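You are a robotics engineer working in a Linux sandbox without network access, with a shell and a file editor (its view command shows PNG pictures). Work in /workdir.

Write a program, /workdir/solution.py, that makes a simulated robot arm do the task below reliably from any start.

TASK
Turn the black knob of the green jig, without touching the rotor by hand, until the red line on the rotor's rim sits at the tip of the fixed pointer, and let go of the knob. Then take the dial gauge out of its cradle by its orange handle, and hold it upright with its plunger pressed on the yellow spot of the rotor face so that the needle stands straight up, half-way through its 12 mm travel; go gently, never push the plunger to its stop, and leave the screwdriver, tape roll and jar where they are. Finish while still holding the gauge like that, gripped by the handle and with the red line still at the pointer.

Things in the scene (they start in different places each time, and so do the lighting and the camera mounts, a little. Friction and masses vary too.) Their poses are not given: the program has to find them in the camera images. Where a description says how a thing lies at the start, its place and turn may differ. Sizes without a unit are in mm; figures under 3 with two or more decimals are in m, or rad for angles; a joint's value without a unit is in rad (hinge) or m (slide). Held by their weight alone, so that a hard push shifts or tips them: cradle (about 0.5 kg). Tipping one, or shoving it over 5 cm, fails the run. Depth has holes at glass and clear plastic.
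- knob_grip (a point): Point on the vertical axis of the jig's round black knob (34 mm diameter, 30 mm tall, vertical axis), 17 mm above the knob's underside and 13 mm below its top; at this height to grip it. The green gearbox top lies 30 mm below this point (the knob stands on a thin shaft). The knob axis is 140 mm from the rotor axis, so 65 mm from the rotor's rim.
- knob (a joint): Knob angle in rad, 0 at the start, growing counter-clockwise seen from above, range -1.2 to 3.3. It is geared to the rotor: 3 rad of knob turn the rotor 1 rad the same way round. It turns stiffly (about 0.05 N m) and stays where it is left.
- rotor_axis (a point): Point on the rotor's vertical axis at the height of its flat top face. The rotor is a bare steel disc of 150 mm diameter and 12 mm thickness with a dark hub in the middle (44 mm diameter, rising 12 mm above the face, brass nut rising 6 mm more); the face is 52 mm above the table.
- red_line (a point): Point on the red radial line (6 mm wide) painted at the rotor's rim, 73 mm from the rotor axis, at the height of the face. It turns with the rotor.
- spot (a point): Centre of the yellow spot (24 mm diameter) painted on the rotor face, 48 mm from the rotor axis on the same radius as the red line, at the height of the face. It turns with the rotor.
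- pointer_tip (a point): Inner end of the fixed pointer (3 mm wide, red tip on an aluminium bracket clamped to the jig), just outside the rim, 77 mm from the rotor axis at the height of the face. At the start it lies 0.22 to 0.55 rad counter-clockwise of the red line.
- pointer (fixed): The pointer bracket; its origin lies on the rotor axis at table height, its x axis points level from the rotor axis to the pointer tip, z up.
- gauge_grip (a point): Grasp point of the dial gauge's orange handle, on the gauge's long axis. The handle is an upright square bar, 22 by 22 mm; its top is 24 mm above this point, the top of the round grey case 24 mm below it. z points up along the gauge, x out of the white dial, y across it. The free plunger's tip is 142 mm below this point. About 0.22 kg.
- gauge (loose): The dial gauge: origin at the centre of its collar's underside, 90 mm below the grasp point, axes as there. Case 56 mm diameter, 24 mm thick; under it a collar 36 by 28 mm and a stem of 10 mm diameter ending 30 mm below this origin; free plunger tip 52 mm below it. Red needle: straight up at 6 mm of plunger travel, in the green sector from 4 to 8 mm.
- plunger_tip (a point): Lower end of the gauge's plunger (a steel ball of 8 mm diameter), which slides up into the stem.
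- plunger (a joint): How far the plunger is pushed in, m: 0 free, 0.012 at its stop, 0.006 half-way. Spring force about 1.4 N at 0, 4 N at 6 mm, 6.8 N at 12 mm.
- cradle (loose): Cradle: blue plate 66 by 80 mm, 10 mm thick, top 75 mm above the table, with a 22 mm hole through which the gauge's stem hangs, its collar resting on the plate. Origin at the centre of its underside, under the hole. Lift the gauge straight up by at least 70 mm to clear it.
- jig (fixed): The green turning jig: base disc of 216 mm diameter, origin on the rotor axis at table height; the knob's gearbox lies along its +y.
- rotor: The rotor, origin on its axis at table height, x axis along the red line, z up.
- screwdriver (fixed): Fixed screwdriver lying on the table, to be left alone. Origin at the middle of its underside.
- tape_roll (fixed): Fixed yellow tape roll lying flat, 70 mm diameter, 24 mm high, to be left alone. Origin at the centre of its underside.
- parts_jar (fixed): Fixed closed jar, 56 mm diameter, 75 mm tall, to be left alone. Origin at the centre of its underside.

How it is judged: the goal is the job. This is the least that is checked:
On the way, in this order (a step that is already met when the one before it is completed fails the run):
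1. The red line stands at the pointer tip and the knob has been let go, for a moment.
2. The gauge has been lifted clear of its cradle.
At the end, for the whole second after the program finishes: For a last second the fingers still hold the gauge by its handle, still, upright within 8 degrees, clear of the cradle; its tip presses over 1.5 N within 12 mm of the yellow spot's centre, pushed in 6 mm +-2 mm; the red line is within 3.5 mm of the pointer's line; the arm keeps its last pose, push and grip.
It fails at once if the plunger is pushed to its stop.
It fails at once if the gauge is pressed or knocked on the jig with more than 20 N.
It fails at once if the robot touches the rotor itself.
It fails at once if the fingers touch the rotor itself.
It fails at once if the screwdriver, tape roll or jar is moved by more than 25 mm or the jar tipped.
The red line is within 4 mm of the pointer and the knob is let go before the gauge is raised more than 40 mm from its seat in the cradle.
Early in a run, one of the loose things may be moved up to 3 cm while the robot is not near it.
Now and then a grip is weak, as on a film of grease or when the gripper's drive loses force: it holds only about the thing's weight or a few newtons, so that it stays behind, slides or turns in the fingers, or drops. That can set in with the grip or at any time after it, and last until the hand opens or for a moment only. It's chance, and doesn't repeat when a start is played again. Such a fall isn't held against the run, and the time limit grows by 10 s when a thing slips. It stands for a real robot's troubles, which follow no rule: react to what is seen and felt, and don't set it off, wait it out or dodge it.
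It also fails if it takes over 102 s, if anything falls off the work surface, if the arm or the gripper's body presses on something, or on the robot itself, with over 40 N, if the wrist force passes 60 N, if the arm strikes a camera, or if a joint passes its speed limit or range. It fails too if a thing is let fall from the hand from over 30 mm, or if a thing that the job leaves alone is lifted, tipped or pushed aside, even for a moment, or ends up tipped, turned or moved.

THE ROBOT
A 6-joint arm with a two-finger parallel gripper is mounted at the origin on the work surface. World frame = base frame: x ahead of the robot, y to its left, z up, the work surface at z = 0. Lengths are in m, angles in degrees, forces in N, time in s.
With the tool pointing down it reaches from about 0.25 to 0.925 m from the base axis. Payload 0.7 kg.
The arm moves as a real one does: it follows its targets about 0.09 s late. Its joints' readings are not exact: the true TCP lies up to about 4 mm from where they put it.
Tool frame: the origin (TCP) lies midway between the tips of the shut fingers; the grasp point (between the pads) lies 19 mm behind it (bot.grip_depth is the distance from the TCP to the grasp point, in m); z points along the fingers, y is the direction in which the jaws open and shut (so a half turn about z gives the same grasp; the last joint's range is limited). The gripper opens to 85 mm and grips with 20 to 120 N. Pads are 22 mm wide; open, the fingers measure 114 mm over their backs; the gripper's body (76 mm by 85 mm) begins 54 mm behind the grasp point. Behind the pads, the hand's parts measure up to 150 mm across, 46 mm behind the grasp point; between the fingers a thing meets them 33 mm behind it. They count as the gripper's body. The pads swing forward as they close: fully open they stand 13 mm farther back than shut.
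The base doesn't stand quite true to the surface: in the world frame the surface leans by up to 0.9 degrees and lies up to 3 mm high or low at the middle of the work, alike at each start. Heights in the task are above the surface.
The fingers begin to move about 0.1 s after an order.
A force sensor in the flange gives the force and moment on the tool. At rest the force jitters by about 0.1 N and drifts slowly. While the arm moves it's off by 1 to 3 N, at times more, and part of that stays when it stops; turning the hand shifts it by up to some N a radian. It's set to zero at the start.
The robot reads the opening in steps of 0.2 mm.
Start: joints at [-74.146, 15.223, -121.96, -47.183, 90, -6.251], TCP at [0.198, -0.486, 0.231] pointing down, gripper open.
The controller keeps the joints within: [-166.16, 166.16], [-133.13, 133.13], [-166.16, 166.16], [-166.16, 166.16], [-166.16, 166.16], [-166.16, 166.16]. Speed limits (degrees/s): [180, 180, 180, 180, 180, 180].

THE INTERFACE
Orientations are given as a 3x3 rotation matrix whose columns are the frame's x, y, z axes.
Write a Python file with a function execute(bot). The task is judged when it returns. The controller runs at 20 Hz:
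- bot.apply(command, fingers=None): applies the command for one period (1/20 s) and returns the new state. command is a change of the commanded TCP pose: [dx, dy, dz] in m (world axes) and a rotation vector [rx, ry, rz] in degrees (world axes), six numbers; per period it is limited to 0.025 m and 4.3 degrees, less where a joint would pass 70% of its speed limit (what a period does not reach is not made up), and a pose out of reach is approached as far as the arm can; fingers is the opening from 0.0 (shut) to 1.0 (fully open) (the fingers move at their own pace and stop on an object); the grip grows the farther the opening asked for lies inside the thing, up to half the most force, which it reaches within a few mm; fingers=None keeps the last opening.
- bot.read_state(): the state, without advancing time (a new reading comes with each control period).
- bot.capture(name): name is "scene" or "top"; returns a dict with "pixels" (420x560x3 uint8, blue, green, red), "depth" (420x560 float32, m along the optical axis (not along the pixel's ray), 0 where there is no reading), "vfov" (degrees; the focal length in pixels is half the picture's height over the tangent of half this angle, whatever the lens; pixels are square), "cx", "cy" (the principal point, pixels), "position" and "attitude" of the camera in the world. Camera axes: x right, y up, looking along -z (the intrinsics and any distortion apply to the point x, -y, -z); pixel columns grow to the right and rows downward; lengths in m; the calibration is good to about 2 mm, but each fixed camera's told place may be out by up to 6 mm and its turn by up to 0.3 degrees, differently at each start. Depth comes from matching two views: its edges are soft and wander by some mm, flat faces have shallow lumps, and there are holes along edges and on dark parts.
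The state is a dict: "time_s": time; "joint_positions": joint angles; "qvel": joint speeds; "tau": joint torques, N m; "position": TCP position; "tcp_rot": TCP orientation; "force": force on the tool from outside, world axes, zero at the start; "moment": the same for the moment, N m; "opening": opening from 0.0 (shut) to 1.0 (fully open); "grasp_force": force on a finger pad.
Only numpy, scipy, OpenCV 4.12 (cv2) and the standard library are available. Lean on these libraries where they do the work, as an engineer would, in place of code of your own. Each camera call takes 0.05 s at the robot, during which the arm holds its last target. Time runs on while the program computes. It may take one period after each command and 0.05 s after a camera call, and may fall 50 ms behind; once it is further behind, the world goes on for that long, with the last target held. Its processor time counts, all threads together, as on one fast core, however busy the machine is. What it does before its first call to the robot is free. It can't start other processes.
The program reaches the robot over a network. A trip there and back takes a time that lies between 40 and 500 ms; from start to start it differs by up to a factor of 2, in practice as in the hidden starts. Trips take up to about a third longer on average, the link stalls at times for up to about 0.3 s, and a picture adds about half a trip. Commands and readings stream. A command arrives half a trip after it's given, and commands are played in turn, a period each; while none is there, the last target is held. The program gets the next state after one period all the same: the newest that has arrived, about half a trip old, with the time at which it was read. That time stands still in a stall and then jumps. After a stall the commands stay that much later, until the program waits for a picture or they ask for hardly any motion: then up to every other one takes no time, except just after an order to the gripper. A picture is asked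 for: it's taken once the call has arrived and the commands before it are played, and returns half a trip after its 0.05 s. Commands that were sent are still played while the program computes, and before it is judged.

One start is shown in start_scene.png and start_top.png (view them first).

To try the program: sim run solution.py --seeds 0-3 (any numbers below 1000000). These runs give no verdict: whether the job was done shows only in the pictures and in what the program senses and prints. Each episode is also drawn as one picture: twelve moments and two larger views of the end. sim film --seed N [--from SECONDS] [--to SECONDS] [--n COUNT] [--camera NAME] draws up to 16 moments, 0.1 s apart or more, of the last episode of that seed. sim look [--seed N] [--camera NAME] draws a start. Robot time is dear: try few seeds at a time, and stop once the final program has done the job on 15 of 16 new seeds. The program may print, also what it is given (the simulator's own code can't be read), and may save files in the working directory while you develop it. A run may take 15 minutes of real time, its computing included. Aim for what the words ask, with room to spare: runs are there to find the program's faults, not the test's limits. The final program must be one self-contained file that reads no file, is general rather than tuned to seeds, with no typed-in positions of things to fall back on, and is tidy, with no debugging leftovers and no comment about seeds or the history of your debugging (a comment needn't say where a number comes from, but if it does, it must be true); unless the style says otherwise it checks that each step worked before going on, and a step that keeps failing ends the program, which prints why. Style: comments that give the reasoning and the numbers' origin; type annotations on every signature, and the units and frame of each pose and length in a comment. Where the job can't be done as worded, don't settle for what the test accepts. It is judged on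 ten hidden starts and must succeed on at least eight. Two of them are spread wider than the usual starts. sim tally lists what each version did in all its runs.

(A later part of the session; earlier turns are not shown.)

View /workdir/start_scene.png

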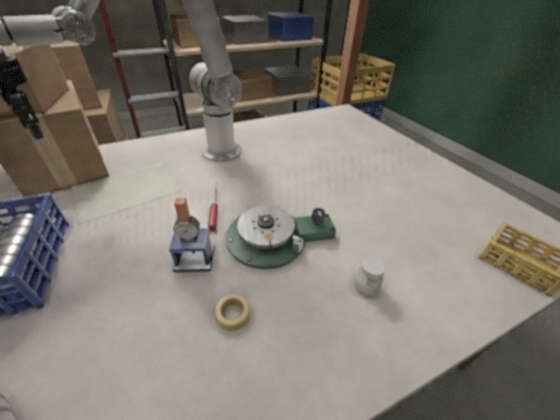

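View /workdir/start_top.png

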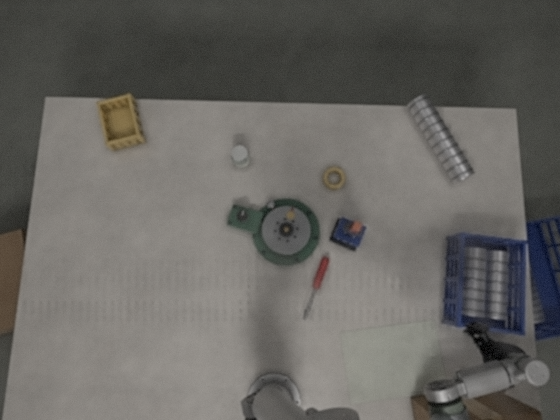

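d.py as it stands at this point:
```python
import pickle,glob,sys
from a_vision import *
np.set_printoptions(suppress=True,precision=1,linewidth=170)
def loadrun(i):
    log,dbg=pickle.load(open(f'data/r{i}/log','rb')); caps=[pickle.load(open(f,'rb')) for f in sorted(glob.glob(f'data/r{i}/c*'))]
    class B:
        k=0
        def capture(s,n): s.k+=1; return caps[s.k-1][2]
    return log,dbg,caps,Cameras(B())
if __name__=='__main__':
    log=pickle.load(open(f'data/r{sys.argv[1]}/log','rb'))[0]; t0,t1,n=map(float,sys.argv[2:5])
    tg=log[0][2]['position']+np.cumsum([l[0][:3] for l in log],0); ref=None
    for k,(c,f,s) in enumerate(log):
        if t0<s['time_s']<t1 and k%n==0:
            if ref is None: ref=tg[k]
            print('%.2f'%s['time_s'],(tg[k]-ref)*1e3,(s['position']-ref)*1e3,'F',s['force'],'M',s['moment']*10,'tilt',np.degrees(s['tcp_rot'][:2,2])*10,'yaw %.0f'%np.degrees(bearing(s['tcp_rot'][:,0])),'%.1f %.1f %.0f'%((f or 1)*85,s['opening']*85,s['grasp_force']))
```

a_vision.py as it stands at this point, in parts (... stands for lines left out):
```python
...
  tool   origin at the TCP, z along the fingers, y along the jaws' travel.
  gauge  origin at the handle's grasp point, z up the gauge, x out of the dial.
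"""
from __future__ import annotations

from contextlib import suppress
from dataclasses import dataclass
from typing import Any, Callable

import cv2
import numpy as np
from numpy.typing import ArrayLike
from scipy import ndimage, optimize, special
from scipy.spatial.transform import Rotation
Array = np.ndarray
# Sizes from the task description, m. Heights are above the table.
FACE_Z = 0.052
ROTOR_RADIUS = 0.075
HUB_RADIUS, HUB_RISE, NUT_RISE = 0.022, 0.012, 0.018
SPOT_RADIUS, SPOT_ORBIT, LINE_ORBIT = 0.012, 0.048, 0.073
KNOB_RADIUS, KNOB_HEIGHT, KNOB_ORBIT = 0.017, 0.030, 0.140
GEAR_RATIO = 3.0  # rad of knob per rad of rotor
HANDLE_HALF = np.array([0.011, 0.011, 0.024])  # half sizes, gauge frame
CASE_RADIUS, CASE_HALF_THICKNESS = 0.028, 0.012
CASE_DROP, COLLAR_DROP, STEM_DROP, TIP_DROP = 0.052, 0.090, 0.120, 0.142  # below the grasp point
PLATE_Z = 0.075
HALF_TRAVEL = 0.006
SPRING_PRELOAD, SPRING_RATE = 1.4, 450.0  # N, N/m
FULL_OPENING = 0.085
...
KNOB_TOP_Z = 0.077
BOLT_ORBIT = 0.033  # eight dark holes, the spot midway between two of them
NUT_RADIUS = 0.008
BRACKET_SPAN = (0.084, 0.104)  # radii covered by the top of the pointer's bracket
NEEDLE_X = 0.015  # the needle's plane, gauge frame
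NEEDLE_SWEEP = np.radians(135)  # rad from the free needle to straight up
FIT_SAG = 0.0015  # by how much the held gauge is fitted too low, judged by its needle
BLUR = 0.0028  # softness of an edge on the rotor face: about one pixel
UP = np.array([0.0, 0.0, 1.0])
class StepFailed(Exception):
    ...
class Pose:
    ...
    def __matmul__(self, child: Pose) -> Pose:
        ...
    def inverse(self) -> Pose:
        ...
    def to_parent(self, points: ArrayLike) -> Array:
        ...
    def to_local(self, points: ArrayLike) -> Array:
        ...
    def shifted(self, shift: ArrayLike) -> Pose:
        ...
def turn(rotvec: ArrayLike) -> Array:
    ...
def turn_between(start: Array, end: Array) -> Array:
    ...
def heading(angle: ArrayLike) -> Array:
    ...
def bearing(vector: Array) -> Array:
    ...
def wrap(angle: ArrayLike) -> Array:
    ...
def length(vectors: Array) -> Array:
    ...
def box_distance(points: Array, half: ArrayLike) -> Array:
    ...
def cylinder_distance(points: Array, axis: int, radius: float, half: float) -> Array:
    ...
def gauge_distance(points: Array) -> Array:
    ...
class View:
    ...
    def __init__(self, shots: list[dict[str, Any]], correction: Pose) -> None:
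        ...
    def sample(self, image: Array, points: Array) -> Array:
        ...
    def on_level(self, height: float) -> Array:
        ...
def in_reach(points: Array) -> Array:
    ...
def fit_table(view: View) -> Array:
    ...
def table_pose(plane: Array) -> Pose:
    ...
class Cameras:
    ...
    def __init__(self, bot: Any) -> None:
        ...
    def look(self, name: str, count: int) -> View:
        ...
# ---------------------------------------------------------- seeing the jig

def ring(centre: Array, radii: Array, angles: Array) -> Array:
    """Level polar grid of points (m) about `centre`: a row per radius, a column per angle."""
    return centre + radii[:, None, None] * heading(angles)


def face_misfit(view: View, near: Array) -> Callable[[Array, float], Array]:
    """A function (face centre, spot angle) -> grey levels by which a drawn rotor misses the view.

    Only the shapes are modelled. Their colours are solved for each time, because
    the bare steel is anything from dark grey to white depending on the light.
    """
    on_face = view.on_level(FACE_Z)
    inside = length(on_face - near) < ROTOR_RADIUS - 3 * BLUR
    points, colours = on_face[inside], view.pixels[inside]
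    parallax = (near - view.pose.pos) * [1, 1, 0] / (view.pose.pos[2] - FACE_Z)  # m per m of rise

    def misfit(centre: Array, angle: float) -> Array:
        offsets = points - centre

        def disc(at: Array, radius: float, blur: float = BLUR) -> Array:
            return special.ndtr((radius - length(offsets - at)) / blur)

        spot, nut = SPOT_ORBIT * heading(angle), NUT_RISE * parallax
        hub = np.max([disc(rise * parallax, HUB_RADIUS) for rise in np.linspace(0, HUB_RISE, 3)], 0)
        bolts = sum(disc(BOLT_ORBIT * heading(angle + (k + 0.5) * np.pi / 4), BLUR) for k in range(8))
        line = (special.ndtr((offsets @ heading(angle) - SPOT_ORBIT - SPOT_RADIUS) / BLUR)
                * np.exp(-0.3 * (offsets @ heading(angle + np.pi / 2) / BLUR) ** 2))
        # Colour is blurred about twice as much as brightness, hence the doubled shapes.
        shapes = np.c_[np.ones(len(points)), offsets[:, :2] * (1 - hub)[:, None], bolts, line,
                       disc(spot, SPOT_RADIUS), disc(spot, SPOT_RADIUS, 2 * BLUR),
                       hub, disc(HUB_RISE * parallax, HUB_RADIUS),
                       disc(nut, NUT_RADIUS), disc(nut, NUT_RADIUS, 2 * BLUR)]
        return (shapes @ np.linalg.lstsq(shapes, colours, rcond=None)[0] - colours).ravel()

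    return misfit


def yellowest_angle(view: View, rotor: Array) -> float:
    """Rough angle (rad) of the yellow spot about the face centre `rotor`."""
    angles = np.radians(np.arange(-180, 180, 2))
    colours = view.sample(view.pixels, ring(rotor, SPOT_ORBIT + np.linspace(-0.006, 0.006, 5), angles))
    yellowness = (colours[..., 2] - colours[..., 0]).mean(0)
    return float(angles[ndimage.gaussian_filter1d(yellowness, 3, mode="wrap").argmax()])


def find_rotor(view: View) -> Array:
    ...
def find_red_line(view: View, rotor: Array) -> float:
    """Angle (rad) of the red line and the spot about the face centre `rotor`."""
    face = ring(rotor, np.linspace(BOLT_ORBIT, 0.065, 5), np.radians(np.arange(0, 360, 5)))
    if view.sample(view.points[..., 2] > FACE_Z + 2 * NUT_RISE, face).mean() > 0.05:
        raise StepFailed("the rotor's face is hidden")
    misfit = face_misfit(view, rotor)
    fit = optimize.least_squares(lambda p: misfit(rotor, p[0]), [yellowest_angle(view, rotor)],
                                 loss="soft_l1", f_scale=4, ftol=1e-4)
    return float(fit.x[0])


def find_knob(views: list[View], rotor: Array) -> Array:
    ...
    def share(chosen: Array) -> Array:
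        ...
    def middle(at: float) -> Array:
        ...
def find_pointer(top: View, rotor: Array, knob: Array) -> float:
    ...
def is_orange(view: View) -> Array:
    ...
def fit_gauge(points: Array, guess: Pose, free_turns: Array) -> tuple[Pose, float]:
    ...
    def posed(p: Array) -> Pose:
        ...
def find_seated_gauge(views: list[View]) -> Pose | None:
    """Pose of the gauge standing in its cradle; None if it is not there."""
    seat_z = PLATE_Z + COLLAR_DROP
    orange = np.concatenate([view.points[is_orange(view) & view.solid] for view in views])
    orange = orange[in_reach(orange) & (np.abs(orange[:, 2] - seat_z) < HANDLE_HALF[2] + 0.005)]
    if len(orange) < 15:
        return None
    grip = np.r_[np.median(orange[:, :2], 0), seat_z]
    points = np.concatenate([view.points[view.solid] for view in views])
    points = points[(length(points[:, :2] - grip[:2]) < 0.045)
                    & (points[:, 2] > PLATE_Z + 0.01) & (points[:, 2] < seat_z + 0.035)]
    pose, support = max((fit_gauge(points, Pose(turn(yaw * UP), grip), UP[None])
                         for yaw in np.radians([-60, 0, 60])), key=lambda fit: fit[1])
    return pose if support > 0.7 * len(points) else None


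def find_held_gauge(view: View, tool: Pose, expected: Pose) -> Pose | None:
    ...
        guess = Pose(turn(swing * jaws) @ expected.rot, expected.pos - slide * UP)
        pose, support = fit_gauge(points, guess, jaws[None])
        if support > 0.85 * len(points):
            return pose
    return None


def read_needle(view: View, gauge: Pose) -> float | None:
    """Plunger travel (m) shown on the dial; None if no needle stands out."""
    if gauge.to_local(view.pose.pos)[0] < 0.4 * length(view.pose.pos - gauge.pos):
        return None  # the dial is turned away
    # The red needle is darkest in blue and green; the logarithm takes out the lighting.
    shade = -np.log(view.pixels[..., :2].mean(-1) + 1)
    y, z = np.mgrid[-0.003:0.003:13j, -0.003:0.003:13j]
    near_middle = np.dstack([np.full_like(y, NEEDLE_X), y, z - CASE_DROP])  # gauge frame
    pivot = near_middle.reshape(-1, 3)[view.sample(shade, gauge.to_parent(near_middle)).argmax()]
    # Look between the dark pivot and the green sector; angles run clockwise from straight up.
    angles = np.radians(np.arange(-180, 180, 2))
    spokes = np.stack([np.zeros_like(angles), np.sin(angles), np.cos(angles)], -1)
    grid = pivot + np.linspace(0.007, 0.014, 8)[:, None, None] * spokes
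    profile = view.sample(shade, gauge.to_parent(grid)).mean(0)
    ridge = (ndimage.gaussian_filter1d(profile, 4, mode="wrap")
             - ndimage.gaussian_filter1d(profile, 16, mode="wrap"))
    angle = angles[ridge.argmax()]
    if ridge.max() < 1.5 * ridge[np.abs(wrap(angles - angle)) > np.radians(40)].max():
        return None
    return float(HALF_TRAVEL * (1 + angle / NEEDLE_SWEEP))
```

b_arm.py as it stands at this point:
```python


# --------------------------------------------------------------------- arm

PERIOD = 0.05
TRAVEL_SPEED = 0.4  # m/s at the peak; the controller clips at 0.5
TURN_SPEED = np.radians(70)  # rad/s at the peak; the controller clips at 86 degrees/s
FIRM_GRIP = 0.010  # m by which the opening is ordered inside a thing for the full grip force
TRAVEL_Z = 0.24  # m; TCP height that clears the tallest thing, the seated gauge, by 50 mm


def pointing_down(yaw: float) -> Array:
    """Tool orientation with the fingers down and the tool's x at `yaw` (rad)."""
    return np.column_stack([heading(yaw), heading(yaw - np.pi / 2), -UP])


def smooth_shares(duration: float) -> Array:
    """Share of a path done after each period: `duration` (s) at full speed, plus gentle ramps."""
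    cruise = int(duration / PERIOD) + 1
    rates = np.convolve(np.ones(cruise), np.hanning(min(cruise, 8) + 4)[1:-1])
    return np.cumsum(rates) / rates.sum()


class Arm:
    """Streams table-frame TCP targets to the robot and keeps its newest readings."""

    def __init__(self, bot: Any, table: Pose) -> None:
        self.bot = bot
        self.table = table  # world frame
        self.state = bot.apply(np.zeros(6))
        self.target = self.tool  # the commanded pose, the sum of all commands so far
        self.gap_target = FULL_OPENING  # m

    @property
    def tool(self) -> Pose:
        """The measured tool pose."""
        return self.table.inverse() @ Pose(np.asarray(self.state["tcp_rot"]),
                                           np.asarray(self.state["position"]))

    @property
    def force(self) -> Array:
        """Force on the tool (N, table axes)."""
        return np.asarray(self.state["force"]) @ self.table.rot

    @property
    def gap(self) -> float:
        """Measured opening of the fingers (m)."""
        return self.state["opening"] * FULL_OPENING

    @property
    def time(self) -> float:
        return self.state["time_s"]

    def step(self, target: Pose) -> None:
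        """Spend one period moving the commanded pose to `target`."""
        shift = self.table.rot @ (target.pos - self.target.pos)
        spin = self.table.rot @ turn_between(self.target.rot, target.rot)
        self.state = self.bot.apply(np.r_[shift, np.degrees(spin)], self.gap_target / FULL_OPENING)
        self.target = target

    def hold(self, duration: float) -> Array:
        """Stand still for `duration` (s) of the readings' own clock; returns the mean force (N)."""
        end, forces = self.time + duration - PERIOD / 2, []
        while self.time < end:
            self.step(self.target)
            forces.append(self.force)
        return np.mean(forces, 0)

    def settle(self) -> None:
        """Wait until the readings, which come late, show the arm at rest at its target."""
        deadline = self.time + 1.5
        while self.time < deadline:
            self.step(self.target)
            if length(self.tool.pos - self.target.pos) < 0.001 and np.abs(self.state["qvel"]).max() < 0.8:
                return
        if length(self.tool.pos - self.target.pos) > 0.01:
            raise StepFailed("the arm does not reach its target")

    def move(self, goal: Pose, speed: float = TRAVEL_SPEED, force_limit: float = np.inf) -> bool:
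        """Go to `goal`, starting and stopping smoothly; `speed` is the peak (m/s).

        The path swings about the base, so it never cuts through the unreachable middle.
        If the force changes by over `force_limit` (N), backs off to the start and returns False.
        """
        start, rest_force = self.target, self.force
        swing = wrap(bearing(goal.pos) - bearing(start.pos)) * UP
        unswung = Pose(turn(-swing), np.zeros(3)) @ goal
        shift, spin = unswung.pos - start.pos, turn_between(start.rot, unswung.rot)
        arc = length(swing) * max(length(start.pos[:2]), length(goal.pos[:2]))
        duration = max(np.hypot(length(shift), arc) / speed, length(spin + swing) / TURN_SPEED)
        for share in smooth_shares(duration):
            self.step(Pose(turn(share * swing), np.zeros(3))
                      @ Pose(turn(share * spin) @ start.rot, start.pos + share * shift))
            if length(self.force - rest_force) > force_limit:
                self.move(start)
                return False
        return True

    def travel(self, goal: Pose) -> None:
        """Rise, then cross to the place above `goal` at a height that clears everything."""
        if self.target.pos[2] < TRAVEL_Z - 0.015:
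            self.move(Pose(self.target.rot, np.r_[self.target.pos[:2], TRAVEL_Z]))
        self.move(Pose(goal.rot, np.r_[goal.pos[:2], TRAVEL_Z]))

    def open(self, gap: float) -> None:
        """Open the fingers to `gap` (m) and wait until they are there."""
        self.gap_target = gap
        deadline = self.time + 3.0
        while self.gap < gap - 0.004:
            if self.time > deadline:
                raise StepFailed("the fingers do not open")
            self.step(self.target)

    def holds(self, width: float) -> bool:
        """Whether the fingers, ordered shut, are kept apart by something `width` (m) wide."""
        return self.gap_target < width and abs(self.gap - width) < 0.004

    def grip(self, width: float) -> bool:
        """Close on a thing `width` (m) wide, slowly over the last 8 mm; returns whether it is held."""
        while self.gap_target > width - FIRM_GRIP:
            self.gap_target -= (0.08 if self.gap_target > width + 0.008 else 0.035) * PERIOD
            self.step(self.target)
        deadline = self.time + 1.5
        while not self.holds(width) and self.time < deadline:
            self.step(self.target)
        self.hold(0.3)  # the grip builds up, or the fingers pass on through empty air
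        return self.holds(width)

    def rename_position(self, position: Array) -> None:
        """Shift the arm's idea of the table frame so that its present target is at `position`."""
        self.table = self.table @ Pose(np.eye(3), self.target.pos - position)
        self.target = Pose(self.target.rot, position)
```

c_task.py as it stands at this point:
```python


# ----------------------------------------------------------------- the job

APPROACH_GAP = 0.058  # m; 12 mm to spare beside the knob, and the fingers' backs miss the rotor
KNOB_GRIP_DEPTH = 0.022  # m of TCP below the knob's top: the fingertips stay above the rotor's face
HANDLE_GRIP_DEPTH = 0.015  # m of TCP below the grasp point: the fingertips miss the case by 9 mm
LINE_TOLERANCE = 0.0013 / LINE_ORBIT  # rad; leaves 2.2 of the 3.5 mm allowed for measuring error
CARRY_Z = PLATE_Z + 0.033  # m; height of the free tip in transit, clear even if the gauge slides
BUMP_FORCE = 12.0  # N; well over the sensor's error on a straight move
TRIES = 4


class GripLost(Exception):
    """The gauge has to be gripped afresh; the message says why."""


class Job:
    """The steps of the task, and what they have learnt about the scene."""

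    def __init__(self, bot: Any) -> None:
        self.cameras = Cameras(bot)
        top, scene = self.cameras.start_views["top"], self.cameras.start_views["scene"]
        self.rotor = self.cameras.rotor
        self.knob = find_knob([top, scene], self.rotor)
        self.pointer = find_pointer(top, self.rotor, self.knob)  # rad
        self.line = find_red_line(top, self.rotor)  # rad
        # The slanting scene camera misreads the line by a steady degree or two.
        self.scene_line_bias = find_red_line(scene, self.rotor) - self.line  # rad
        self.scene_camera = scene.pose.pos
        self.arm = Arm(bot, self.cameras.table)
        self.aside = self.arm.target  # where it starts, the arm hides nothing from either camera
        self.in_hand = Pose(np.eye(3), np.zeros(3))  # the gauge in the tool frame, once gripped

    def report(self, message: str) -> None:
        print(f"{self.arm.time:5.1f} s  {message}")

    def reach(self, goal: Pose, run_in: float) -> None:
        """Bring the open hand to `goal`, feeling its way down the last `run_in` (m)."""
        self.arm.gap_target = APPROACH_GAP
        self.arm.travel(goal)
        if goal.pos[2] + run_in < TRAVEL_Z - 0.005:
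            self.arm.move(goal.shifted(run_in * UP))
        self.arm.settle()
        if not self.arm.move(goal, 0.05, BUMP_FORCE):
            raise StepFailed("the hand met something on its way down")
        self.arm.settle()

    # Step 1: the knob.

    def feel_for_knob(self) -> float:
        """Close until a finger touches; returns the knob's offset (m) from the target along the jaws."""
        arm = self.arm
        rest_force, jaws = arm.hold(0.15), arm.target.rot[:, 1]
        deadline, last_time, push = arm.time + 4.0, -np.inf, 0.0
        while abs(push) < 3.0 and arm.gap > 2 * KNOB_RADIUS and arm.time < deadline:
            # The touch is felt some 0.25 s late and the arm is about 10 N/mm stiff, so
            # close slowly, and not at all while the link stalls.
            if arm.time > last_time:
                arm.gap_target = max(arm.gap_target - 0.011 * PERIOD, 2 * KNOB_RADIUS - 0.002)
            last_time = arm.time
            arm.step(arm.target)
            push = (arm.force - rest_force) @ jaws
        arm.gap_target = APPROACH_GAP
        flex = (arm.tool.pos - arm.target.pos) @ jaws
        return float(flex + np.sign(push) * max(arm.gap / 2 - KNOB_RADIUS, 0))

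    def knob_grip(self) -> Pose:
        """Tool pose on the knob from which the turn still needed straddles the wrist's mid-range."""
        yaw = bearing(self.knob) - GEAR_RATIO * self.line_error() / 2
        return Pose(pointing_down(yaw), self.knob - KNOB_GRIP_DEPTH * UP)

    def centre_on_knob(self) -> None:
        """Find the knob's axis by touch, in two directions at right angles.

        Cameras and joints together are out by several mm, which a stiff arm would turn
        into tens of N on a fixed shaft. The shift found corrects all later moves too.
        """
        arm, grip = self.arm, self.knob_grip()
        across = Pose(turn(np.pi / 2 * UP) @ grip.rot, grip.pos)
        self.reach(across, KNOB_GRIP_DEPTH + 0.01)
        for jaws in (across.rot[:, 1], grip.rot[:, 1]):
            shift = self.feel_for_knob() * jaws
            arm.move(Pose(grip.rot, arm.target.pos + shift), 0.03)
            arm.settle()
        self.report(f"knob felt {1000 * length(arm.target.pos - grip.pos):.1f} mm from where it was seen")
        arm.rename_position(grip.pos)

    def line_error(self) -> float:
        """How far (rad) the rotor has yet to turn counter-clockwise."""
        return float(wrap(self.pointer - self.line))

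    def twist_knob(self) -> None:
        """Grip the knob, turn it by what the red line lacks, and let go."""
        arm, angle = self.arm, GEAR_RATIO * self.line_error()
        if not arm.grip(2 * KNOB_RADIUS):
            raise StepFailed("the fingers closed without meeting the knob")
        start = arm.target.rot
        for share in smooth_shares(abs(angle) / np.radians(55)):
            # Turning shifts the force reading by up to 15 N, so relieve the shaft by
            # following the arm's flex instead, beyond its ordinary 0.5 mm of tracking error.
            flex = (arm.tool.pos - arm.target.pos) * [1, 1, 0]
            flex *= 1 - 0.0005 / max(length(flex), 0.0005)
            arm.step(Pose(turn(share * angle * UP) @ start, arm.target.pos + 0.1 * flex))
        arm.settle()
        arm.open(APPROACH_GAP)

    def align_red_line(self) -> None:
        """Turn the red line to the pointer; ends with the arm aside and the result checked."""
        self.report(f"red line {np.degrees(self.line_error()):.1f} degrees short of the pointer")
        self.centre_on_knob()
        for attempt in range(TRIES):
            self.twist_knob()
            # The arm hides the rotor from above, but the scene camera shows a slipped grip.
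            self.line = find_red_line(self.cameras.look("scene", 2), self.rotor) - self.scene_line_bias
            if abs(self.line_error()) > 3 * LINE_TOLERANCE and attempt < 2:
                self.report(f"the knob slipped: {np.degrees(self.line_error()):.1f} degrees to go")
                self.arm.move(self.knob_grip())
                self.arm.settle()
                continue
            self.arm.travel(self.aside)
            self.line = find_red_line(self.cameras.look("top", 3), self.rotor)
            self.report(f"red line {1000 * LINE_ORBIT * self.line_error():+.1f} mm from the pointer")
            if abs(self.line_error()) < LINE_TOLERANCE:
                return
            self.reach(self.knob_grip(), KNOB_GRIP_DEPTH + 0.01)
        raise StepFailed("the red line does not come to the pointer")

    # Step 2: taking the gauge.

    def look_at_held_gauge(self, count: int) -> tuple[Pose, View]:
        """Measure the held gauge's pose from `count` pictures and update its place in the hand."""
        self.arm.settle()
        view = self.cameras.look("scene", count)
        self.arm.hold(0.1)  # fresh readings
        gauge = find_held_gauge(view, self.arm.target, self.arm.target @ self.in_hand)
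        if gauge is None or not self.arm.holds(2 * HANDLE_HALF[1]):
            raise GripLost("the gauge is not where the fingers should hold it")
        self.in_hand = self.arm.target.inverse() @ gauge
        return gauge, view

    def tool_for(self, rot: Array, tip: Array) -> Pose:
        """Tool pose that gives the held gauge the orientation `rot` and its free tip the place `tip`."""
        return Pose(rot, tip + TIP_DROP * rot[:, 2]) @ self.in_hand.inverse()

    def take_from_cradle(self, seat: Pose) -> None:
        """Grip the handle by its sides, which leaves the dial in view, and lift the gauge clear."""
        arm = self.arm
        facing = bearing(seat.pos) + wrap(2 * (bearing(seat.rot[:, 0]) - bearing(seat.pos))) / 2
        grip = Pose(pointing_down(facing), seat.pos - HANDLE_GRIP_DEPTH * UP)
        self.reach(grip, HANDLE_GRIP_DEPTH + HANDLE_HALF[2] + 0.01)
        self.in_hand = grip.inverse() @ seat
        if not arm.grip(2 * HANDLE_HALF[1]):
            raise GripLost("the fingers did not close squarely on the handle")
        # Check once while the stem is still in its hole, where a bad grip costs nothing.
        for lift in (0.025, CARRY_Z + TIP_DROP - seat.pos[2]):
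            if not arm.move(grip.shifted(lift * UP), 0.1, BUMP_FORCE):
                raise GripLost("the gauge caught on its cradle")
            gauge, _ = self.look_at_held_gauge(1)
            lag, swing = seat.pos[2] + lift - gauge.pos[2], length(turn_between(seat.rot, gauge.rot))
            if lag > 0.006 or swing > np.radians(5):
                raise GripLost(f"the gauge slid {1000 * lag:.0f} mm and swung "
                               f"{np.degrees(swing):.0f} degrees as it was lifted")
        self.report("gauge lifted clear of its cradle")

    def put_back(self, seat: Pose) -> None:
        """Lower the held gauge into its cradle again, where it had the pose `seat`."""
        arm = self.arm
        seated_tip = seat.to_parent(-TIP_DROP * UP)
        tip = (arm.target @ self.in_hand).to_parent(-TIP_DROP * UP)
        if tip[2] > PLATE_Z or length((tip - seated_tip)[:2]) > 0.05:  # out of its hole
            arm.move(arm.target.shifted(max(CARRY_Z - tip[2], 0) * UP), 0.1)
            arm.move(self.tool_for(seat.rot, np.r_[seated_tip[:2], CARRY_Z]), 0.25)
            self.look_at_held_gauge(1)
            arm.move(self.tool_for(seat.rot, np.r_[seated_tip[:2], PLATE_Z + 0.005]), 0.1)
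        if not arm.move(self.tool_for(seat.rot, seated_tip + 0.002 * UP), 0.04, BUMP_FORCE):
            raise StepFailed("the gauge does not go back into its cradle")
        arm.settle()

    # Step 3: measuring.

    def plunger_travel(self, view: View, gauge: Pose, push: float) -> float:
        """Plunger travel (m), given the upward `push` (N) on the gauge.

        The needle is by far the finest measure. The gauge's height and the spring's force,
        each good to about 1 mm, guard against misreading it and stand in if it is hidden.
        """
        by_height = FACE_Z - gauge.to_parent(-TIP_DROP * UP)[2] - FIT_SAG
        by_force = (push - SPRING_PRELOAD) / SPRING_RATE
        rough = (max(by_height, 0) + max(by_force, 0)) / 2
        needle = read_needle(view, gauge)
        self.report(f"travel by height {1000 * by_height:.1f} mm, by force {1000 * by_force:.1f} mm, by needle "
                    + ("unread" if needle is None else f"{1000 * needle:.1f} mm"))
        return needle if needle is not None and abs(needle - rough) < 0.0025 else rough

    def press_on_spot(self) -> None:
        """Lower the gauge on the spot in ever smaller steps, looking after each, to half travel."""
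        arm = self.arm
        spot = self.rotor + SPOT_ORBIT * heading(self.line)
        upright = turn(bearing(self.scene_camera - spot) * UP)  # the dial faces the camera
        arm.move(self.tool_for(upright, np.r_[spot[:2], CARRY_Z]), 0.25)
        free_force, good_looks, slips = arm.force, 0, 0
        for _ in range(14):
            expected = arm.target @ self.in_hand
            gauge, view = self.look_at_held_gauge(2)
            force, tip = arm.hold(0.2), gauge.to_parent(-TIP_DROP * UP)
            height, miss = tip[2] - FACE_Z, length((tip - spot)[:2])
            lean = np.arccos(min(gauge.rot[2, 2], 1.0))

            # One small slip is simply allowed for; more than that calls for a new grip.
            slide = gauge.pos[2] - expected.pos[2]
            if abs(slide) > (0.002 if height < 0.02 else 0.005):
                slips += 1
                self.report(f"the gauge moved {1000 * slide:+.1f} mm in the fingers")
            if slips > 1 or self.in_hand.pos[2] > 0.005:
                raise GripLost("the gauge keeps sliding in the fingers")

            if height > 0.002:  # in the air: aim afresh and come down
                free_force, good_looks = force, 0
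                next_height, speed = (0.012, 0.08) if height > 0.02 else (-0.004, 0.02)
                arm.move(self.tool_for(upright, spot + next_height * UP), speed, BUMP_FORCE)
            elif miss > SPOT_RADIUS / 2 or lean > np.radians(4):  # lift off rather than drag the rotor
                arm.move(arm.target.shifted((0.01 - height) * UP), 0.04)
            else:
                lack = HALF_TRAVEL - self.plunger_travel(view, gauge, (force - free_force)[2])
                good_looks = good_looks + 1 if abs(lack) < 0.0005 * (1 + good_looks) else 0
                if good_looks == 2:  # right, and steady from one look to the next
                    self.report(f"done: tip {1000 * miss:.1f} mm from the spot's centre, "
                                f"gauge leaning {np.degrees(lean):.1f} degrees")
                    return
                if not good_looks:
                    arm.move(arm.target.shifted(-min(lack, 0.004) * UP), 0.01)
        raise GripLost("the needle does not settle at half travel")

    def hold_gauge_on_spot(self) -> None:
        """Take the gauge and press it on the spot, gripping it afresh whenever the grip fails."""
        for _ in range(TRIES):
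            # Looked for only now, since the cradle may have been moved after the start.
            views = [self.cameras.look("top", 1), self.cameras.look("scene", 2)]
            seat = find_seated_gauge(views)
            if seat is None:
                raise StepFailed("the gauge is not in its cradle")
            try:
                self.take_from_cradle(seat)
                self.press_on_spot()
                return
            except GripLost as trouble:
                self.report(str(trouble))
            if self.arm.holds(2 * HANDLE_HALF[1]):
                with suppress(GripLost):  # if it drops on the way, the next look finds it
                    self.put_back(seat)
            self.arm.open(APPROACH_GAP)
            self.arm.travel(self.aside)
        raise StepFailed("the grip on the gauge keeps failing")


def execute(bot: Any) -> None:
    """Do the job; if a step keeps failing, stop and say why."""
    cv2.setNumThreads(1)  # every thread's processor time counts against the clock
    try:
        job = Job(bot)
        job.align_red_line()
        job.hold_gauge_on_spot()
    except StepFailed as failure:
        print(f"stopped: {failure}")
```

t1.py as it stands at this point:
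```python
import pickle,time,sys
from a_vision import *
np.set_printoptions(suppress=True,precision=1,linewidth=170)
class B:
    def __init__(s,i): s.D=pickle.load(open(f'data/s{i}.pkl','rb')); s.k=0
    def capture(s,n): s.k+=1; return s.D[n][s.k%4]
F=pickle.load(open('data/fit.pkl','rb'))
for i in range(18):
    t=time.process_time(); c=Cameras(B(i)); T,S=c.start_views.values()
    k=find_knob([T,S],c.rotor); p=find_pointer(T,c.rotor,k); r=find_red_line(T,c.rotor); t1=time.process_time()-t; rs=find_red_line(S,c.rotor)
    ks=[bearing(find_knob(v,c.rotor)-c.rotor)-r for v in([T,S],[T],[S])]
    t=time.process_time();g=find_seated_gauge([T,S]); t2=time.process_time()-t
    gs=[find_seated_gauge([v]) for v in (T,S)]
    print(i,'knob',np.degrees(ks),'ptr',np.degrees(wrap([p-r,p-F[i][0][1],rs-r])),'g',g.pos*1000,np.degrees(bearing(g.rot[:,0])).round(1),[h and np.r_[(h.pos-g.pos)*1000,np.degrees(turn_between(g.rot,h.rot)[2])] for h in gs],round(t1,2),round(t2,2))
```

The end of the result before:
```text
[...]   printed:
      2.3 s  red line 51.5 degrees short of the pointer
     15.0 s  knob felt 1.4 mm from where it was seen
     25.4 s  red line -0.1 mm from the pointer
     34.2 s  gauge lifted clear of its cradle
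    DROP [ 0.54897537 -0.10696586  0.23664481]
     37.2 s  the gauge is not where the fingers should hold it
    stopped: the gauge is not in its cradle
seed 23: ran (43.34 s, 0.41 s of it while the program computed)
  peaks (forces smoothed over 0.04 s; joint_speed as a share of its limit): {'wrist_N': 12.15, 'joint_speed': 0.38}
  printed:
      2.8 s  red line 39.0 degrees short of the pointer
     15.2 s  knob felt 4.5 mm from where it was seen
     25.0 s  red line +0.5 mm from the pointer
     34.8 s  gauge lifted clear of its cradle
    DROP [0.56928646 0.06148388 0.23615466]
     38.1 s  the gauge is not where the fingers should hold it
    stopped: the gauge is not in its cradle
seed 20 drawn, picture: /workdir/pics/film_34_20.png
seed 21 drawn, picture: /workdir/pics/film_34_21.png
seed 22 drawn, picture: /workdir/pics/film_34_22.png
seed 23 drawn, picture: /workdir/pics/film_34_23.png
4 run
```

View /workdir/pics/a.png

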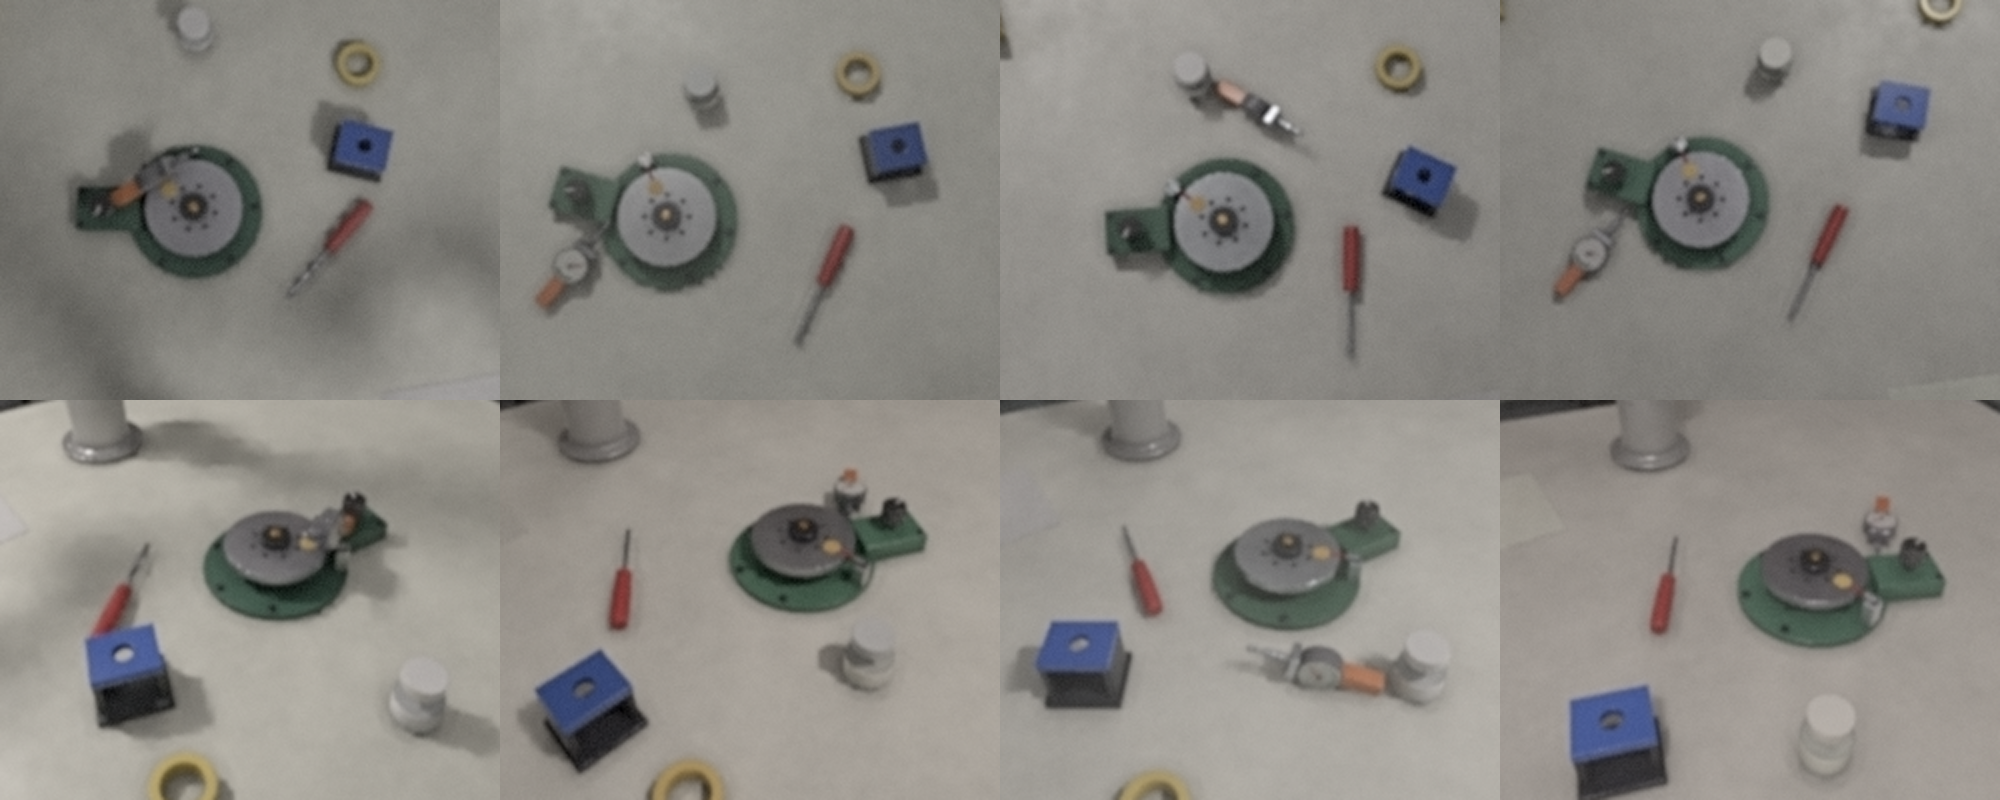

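```bash
cd /workdir; python3 d.py 20 30.8 32.6 4 | cut -c1-6,100-; python3 - <<'E'
def rep(s,a,b):
    assert s.count(a)==1,a
    return s.replace(a,b)
s=open('a_vision.py').read()
s=rep(s,'''def face_misfit(''','''def covers_rotor(view: View) -> Array:
    """Which pixels show, or are tinted by, something taller than any part of the rotor."""
    tall = (view.points[..., 2] > FACE_Z + NUT_RISE + 0.004).astype(np.uint8)
    return cv2.dilate(cv2.erode(tall, np.ones((3, 3))), np.ones((9, 9))) > 0


def face_misfit(''')
s=rep(s,"inside = length(on_face - near) < ROTOR_RADIUS - 3 * BLUR","inside = (length(on_face - near) < ROTOR_RADIUS - 3 * BLUR) & ~covers_rotor(view)")
s=rep(s,'''    colours = view.sample(view.pixels, ring(rotor, SPOT_ORBIT + np.linspace(-0.006, 0.006, 5), angles))
    yellowness = (colours[..., 2] - colours[..., 0]).mean(0)
    return float(angles[ndimage.gaussian_filter1d(yellowness, 3,''','''    yellowness = (view.pixels[..., 2] - view.pixels[..., 0]) * ~covers_rotor(view)
    profile = view.sample(yellowness, ring(rotor, SPOT_ORBIT + np.linspace(-0.006, 0.006, 5), angles))
    return float(angles[ndimage.gaussian_filter1d(profile.mean(0), 3,''')
s=rep(s,'''-> float:
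    """Angle (rad) of the red line and the spot about the face centre `rotor`."""''','''-> float | None:
    """Angle (rad) of the red line and the spot about `rotor`; None if the face is partly hidden."""''')
s=rep(s,'''    if view.sample(view.points[..., 2] > FACE_Z + 2 * NUT_RISE, face).mean() > 0.05:
        raise StepFailed("the rotor's face is hidden")''','''    if view.sample(covers_rotor(view), face).mean() > 0.05:
        return None''')
s=rep(s,'''    return pose if support > 0.7 * len(points) else None
''','''    if support < 0.7 * len(points):
        return None
    # Front and back have the same shape; the dial is taken to be the side away from the robot.
    return pose if pose.rot[0, 0] > 0 else Pose(turn(np.pi * UP) @ pose.rot, pose.pos)


def find_fallen_gauge(views: list[View], earlier: list[View]) -> Pose | None:
    """Pose of the gauge wherever it fell: it is the thing that is new since the `earlier` views."""
    points, orange = np.empty((0, 3)), np.empty((0, 3))
    for view, before in zip(views, earlier):
        new = ndimage.binary_opening((view.points[..., 2] > before.points[..., 2] + 0.008)
                                     & (view.points[..., 2] < 0.2) & in_reach(view.points))
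        labels, _ = ndimage.label(new)
        handle = new & is_orange(view)
        if handle.any():
            blob = labels == np.bincount(labels[handle]).argmax()
            points = np.r_[points, view.points[blob & view.solid]]
            orange = np.r_[orange, view.points[blob & handle]]
    if len(points) < 50:
        return None
    grip = np.median(orange, 0)
    along = grip - np.median(points[length(points - grip) > 0.03], 0)
    level = Rotation.align_vectors([along, UP], [UP, [1, 0, 0]], [np.inf, 1])[0].as_matrix()
    pose, support = max((fit_gauge(points, Pose(level @ turn(roll * UP), grip), np.eye(3))
                         for roll in np.radians([0, 45, 90, 135])), key=lambda fit: fit[1])
    return pose if support > 0.7 * len(points) else None
''')
open('a_vision.py','w').write(s)

s=open('b_arm.py').read()
s=rep(s,'''def smooth_shares(''','''def hand_distance(points: Array, gap: float) -> Array:
    """Distance (m) from points (tool frame) to boxes around the hand, opened to `gap` (m)."""
    mirrored = np.c_[points[:, 0], np.abs(points[:, 1]), points[:, 2]]
    return np.minimum.reduce([
        box_distance(mirrored - [0, gap / 2 + 0.007, -0.025], [0.012, 0.008, 0.025]),  # fingers
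        box_distance(points - [0, 0, -0.09], [0.02, 0.07, 0.04]),  # their linkage
        box_distance(points - [0, 0, -0.17], [0.038, 0.043, 0.097]),  # body
    ])


def smooth_shares(''')
open('b_arm.py','w').write(s)

s=open('c_task.py').read()
s=rep(s,"KNOB_GRIP_DEPTH = 0.022","NARROW_GAP = 0.044  # m; 11 mm to spare beside the handle where the gauge lies among other things\nKNOB_GRIP_DEPTH = 0.022")
s=rep(s,"TRIES = 4\n","WEAK_GRIP = 35.0  # N on a pad; a sound grip reads about 60\nTRIES = 4\n")
s=rep(s,'''class Job:''','''def plan_side_grip(gauge: Pose, views: list[View]) -> Pose:
    """Tool pose on the handle of the fallen `gauge` that keeps the hand off everything else.

    The hand leans towards the handle's end, so that it still points somewhat down, and the
    wrist stays off its singularity, once the gauge has been turned upright.
    """
    points = np.concatenate([view.points[view.solid] for view in views])
    points = points[(length(points - gauge.pos) < 0.3) & (points[:, 2] > 0.008)]
    others = points[gauge_distance(gauge.to_local(points)) > 0.006]
    jaws = gauge.rot[:, np.abs(gauge.rot[2, :2]).argmin()]  # across the handle, as level as can be
    if jaws @ np.cross(gauge.pos, UP) < 0:  # of the two like grips, the one in the wrist's mid-range
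        jaws = -jaws
    beneath = np.cross(jaws, gauge.rot[:, 2])
    beneath *= -np.sign(beneath[2])
    for slant, along in product(np.radians([60, 70, 50, 25]), (0.0, 0.008, -0.005)):  # rad, m
        fingers = np.sin(slant) * beneath - np.cos(slant) * gauge.rot[:, 2]
        if fingers[2] > -0.75:  # lying flatter would bring the arm's wrist down to the table
            continue
        middle = gauge.to_parent(along * UP)
        depth = min(0.01, (middle[2] - 0.011) / -fingers[2])  # the pads' corners miss the table by 5 mm
        grip = Pose(np.column_stack([np.cross(jaws, fingers), jaws, fingers]), middle + depth * fingers)
        if all((hand_distance(grip.shifted(rise * UP).to_local(others), NARROW_GAP) < 0.004).sum() < 3
               for rise in np.arange(0, 0.08, 0.01)):
            return grip
    raise StepFailed("the gauge has fallen where the hand cannot get at its handle")


class Job:''')
s=rep(s,'''        self.line = find_red_line(top, self.rotor)  # rad
        # The slanting scene camera misreads the line by a steady degree or two.
        self.scene_line_bias = find_red_line(scene, self.rotor) - self.line  # rad
''','''        self.line = find_red_line(top, self.rotor)  # rad
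        if self.line is None:
            raise StepFailed("the rotor's face is hidden")
        # The slanting scene camera misreads the line by a steady amount, up to 3 degrees.
        slanting = find_red_line(scene, self.rotor)
        self.line_bias = {"top": 0.0, "scene": 0.0 if slanting is None else slanting - self.line}  # rad
''')
i=s.index('    def reach('); j=s.index('    # Step 1')
s=s[:i]+'''    def reach(self, goal: Pose, run_in: float, gap: float = APPROACH_GAP) -> bool:
        """Bring the hand, opened to `gap` (m), to `goal`; False if it bumps in the last `run_in` (m)."""
        arm = self.arm
        arm.gap_target = gap
        arm.travel(goal)
        arm.move(goal.shifted(run_in * UP))
        arm.settle()
        arrived = arm.move(goal, 0.05, BUMP_FORCE)
        arm.settle()
        return arrived

'''+s[j:]
s=rep(s,'''    def centre_on_knob(''','''    def reach_knob(self, grip: Pose) -> None:
        if not self.reach(grip, KNOB_GRIP_DEPTH + 0.01):
            raise StepFailed("the hand met something on its way down to the knob")

    def centre_on_knob(''')
s=rep(s,"self.reach(across, KNOB_GRIP_DEPTH + 0.01)","self.reach_knob(across)")
s=rep(s,'''    def twist_knob(''','''    def see_line(self, camera: str) -> bool:
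        """Update the red line's angle from a camera; returns whether it could be seen."""
        line = find_red_line(self.cameras.look(camera, 3), self.rotor)
        if line is not None:
            self.line = line - self.line_bias[camera]
        return line is not None

    def twist_knob(''')
i=s.index('        for attempt in range(TRIES):'); j=s.index('        raise StepFailed("the red line does not')
s=s[:i]+'''        for attempt in range(TRIES):
            if self.arm.target.pos[2] > KNOB_TOP_Z:
                self.reach_knob(self.knob_grip())
            self.twist_knob()
            # The arm hides the rotor from above, but the scene camera shows a slipped grip.
            if attempt < 2 and self.see_line("scene") and abs(self.line_error()) > 3 * LINE_TOLERANCE:
                self.report(f"the knob slipped: {np.degrees(self.line_error()):.1f} degrees to go")
                self.arm.move(self.knob_grip())
                self.arm.settle()
                continue
            self.arm.travel(self.aside)
            if not self.see_line("top"):
                raise StepFailed("the rotor's face is hidden")
            self.report(f"red line {1000 * LINE_ORBIT * self.line_error():+.1f} mm from the pointer")
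            if abs(self.line_error()) < LINE_TOLERANCE:
                return
'''+s[j:]
i=s.index('        facing = '); j=s.index('        # Check once while')
s=s[:i]+'''        grip = Pose(pointing_down(bearing(seat.rot[:, 0])), seat.pos - HANDLE_GRIP_DEPTH * UP)
        self.grip_handle(grip, seat, APPROACH_GAP)
'''+s[j:]
s=rep(s,'''    def take_from_cradle(self, seat: Pose) -> None:
        """Grip the handle by its sides, which leaves the dial in view, and lift the gauge clear."""''','''    def grip_handle(self, grip: Pose, gauge: Pose, gap: float) -> None:
        """Come down to the tool pose `grip`, opened to `gap` (m), and close on the handle of `gauge`."""
        if not self.reach(grip, HANDLE_GRIP_DEPTH + HANDLE_HALF[2] + 0.01, gap):
            raise GripLost("the hand met something on its way down to the handle")
        self.in_hand = grip.inverse() @ gauge
        if not self.arm.grip(2 * HANDLE_HALF[1]):
            raise GripLost("the fingers did not close squarely on the handle")

    def take_from_cradle(self, seat: Pose) -> Array:
        """Grip the handle by its sides, which leaves the dial in view, and lift the gauge clear.

        Returns the orientation to measure in: upright, the dial facing the scene camera.
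        """''')
s=rep(s,'''        self.report("gauge lifted clear of its cradle")
''','''            if arm.state["grasp_force"] < WEAK_GRIP:
                raise GripLost(f"the grip has sagged to {arm.state['grasp_force']:.0f} N")
        self.report("gauge lifted clear of its cradle")
        return turn(bearing(self.scene_camera - self.rotor) * UP)
''')
s=rep(s,'''    # Step 3: measuring.
''','''    def unwind_wrist(self) -> None:
        """Rise and put the wrist in mid-range, from where the short way to any grip is in range."""
        place = self.arm.target.pos
        self.arm.travel(Pose(pointing_down(bearing(place)), place))

    def pick_up(self, fallen: Pose, views: list[View]) -> Array:
        """Pick the fallen gauge up by its handle.

        Returns the orientation to measure in: upright, with the hand out to the left, square
        to the arm (110 degrees from the rotor's bearing) and out of the scene camera's way.
        """
        self.grip_handle(plan_side_grip(fallen, views), fallen, NARROW_GAP)
        self.arm.move(self.arm.target.shifted(0.05 * UP), 0.08)
        self.unwind_wrist()
        if not self.arm.holds(2 * HANDLE_HALF[1]):
            raise GripLost("the fallen gauge did not come along")
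        self.report("fallen gauge picked up")
        hand_side = bearing(-self.in_hand.rot[2])  # rad, gauge frame
        return turn((bearing(self.rotor) + np.radians(110) - hand_side) * UP)

    def lay_down(self, fallen: Pose) -> None:
        """Lay the held gauge down again in the pose `fallen` it was picked up from."""
        self.unwind_wrist()
        release = fallen.shifted(0.005 * UP) @ self.in_hand.inverse()
        if not self.reach(release, 0.05, self.arm.gap_target):
            raise StepFailed("the gauge cannot be laid down again")

    # Step 3: measuring.
''')
s=rep(s,"each good to about 1 mm, guard against misreading it and stand in if it is hidden.","good to about 0.6 and 1.2 mm, guard against misreading it and stand in if it is hidden.")
s=rep(s,"rough = (max(by_height, 0) + max(by_force, 0)) / 2","rough = 0.7 * max(by_height, 0) + 0.3 * max(by_force, 0)")
s=rep(s,'''    def press_on_spot(self) -> None:
        """Lower the gauge on the spot in ever smaller steps, looking after each, to half travel."""''','''    def press_on_spot(self, upright: Array) -> None:
        """Lower the gauge, oriented as `upright`, on the spot to half travel, looking after each step.

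        Forces are felt too late to stop on, so no step is long enough to reach the plunger's stop.
        """''')
s=rep(s,"        upright = turn(bearing(self.scene_camera - spot) * UP)  # the dial faces the camera\n","")
s=rep(s,"        free_force, good_looks, slips = arm.force, 0, 0\n","        first_hold = self.in_hand.inverse().pos  # the TCP, gauge frame\n        free_force, good_looks = arm.force, 0\n")
s=rep(s,"            expected = arm.target @ self.in_hand\n","")
i=s.index('            # One small slip'); j=s.index('            if height > 0.002')
s=s[:i]+'''            # A small slip is simply allowed for; 20 mm leaves only half the pads on the handle.
            slide = (self.in_hand.inverse().pos - first_hold)[2]
            if slide > 0.02:
                raise GripLost("the gauge is sliding out of the fingers")
            if abs(slide) > 0.004:
                self.report(f"the gauge hangs {1000 * slide:+.0f} mm lower in the fingers than at first")

'''+s[j:]
i=s.index('        for _ in range(TRIES):\n            # Looked'); j=s.index('        raise StepFailed("the grip on the gauge')
s=s[:i]+'''        before_fall = list(self.cameras.start_views.values())
        for _ in range(TRIES):
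            # Looked for only now, since the cradle may have been moved after the start.
            views = [self.cameras.look(name, 2) for name in self.cameras.start_views]
            seat = find_seated_gauge(views)
            fallen = None if seat else find_fallen_gauge(views, before_fall)
            if seat:
                before_fall = views
            elif not fallen:
                raise StepFailed("no gauge in sight")
            try:
                self.press_on_spot(self.take_from_cradle(seat) if seat else self.pick_up(fallen, views))
                return
            except GripLost as trouble:
                self.report(str(trouble))
            if self.arm.holds(2 * HANDLE_HALF[1]):
                with suppress(GripLost):  # if it drops on the way, the next look finds it
                    if seat:
                        self.put_back(seat)
                    else:
                        self.lay_down(fallen)
            self.arm.open(APPROACH_GAP if seat else NARROW_GAP)
            self.arm.travel(self.aside)
            # A falling gauge can knock the rotor round.
            if self.see_line("top") and abs(self.line_error()) > 1.5 * LINE_TOLERANCE:
                self.align_red_line()
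'''+s[j:]
# a failed look during put-back must not lead to letting go in mid-air
s=rep(s,'''                with suppress(GripLost):  # if it drops on the way, the next look finds it
                    if seat:
                        self.put_back(seat)
                    else:
                        self.lay_down(fallen)
''','''                if seat:
                    self.put_back(seat)
                else:
                    self.lay_down(fallen)
''')
s=rep(s,'''            self.look_at_held_gauge(1)
            arm.move(self.tool_for(seat.rot''','''            with suppress(GripLost):  # unseen but still felt, its last known place will do
                self.look_at_held_gauge(1)
            if not arm.holds(2 * HANDLE_HALF[1]):
                return
            arm.move(self.tool_for(seat.rot''')
s=s.replace("2 * HANDLE_HALF[1]","HANDLE_WIDTH")
open('c_task.py','w').write(s)
s=open('a_vision.py').read()
s=rep(s,"HANDLE_HALF = np.array([0.011, 0.011, 0.024])","HANDLE_WIDTH = 0.022\nHANDLE_HALF = np.array([HANDLE_WIDTH / 2, HANDLE_WIDTH / 2, 0.024])")
s=rep(s,"from typing","from itertools import product\nfrom typing")
open('a_vision.py','w').write(s)
E
cat a_vision.py b_arm.py c_task.py > solution.py
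cat > t5.py <<'E'
from d import *
import solution as S
for i in (20,21,22,23):
    log,dbg,caps,c=loadrun(i)
    V=[View([caps[-3][2]],c.corrections['top']),View([x[2] for x in caps[-2:]],c.corrections['scene'])]
    g=S.find_fallen_gauge(V,list(c.start_views.values())); print(i,g and (g.pos*1e3,g.rot.T.round(2).tolist()))
    try: p=S.plan_side_grip(g,V); print(p.pos*1e3,p.rot[:,2].round(2).tolist())
    except Exception as e: print(repr(e))
class B:
    def __init__(s,i): s.D=pickle.load(open(f'data/s{i}.pkl','rb')); s.k=0
    def capture(s,n): s.k+=1; return s.D[n][s.k%4]
for i in range(18):
    c=Cameras(B(i)); V=list(c.start_views.values()); g=find_seated_gauge(V); o=[]
    for v in V:
        m=(box_distance(g.to_local(v.points),HANDLE_HALF)<.003)&v.solid; h=cv2.cvtColor(v.pixels,cv2.COLOR_BGR2HSV)[m]
        o+=[m.sum(),(m&is_orange(v)).sum(),np.percentile(h[:,0],[10,90]),np.percentile(h[:,1],[10,90])*100]
    print(i,*o)
E
OPENBLAS_NUM_THREADS=1 python3 t5.py
```

```text
30.89 2 21.6 18
31.09 7 21.1 59
31.29 7 21.4 37
31.49 10.7 21.4 36
31.69 -9 10.7 21.4 34
31.89 -9 10.7 21.1 26
32.09 -9 10.7 20.9 35
32.50 -9 10.7 20.9 35
20 (array([512.4, 192.6,  53.9]), [[0.92, 0.38, -0.08], [0.12, -0.47, -0.87], [-0.37, 0.79, -0.48]])
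StepFailed('the gauge has fallen where the hand cannot get at its handle')
21 (array([393.1, 317.6,  15.2]), [[-0.15, 0.09, 0.98], [0.7, 0.71, 0.04], [-0.7, 0.7, -0.17]])
[395.7 315.2  11. ] [0.48, -0.43, -0.77]
22 (array([687.5,  68.4,  15.7]), [[0.82, -0.57, -0.02], [-0.14, -0.17, -0.97], [0.56, 0.8, -0.22]])
StepFailed('the gauge has fallen where the hand cannot get at its handle')
23 (array([362.6, 306.3,  11. ]), [[-0.05, 0.02, 1.0], [0.59, 0.81, 0.02], [-0.81, 0.59, -0.05]])
[362.6 306.3  11. ] [0.45, -0.31, -0.84]
0 20 18 [17.4 20. ] [36.9 46.5] 236 206 [18.9 20.2] [22.5 44.2]
1 28 24 [11.3 18. ] [23.5 46.8] 278 260 [16.9 20.4] [32.  51.2]
2 24 23 [16.5 19. ] [36.9 47. ] 205 190 [18.  19.8] [29.8 52.1]
3 30 25 [ 9.6 17.8] [16.5 46. ] 177 164 [19.1 20.6] [30.6 56.7]
4 36 32 [12.1 15.6] [28.5 43.3] 285 220 [12.3 13.8] [21.4 39. ]
5 30 30 [12.5 15.8] [39.8 48.7] 176 156 [15.3 17.5] [23.9 57.7]
6 25 21 [13.8 17.3] [18.7 37.8] 247 227 [17.6 18.9] [27.6 47.3]
7 57 45 [14.  19.2] [17.6 45.9] 355 340 [18.9 19.7] [32.5 50.9]
8 35 32 [11.  19.5] [26.6 44. ] 155 135 [20.1 25. ] [21.1 41.5]
9 29 28 [15.3 18.4] [31.9 48.1] 315 302 [17.8 18.8] [34.1 52.3]
10 35 30 [10.7 16. ] [18.4 43.9] 204 171 [15.6 17.1] [20.5 42.7]
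11 29 29 [13.9 16.3] [38.3 45.8] 164 148 [15.  16.4] [27.5 50.3]
12 39 35 [ 7.7 18.3] [27.1 40.8] 192 176 [19.7 22.2] [26.6 50.8]
13 30 26 [12.2 17.5] [14.6 41.6] 222 189 [17.4 19.8] [20.2 48.2]
14 27 24 [ 14.6 152.9] [25.3 42. ] 227 196 [15.7 17.2] [22.3 44.2]
15 28 22 [ 6.3 13.4] [16.2 35. ] 198 184 [13.9 15.7] [30.3 51.7]
16 37 37 [ 9.7 14.8] [33.6 42.2] 137 122 [16.6 19.6] [23.3 52.1]
17 30 30 [10.2 13.5] [33.2 41.9] 178 157 [16.9 18.7] [23.3 53.2]
```

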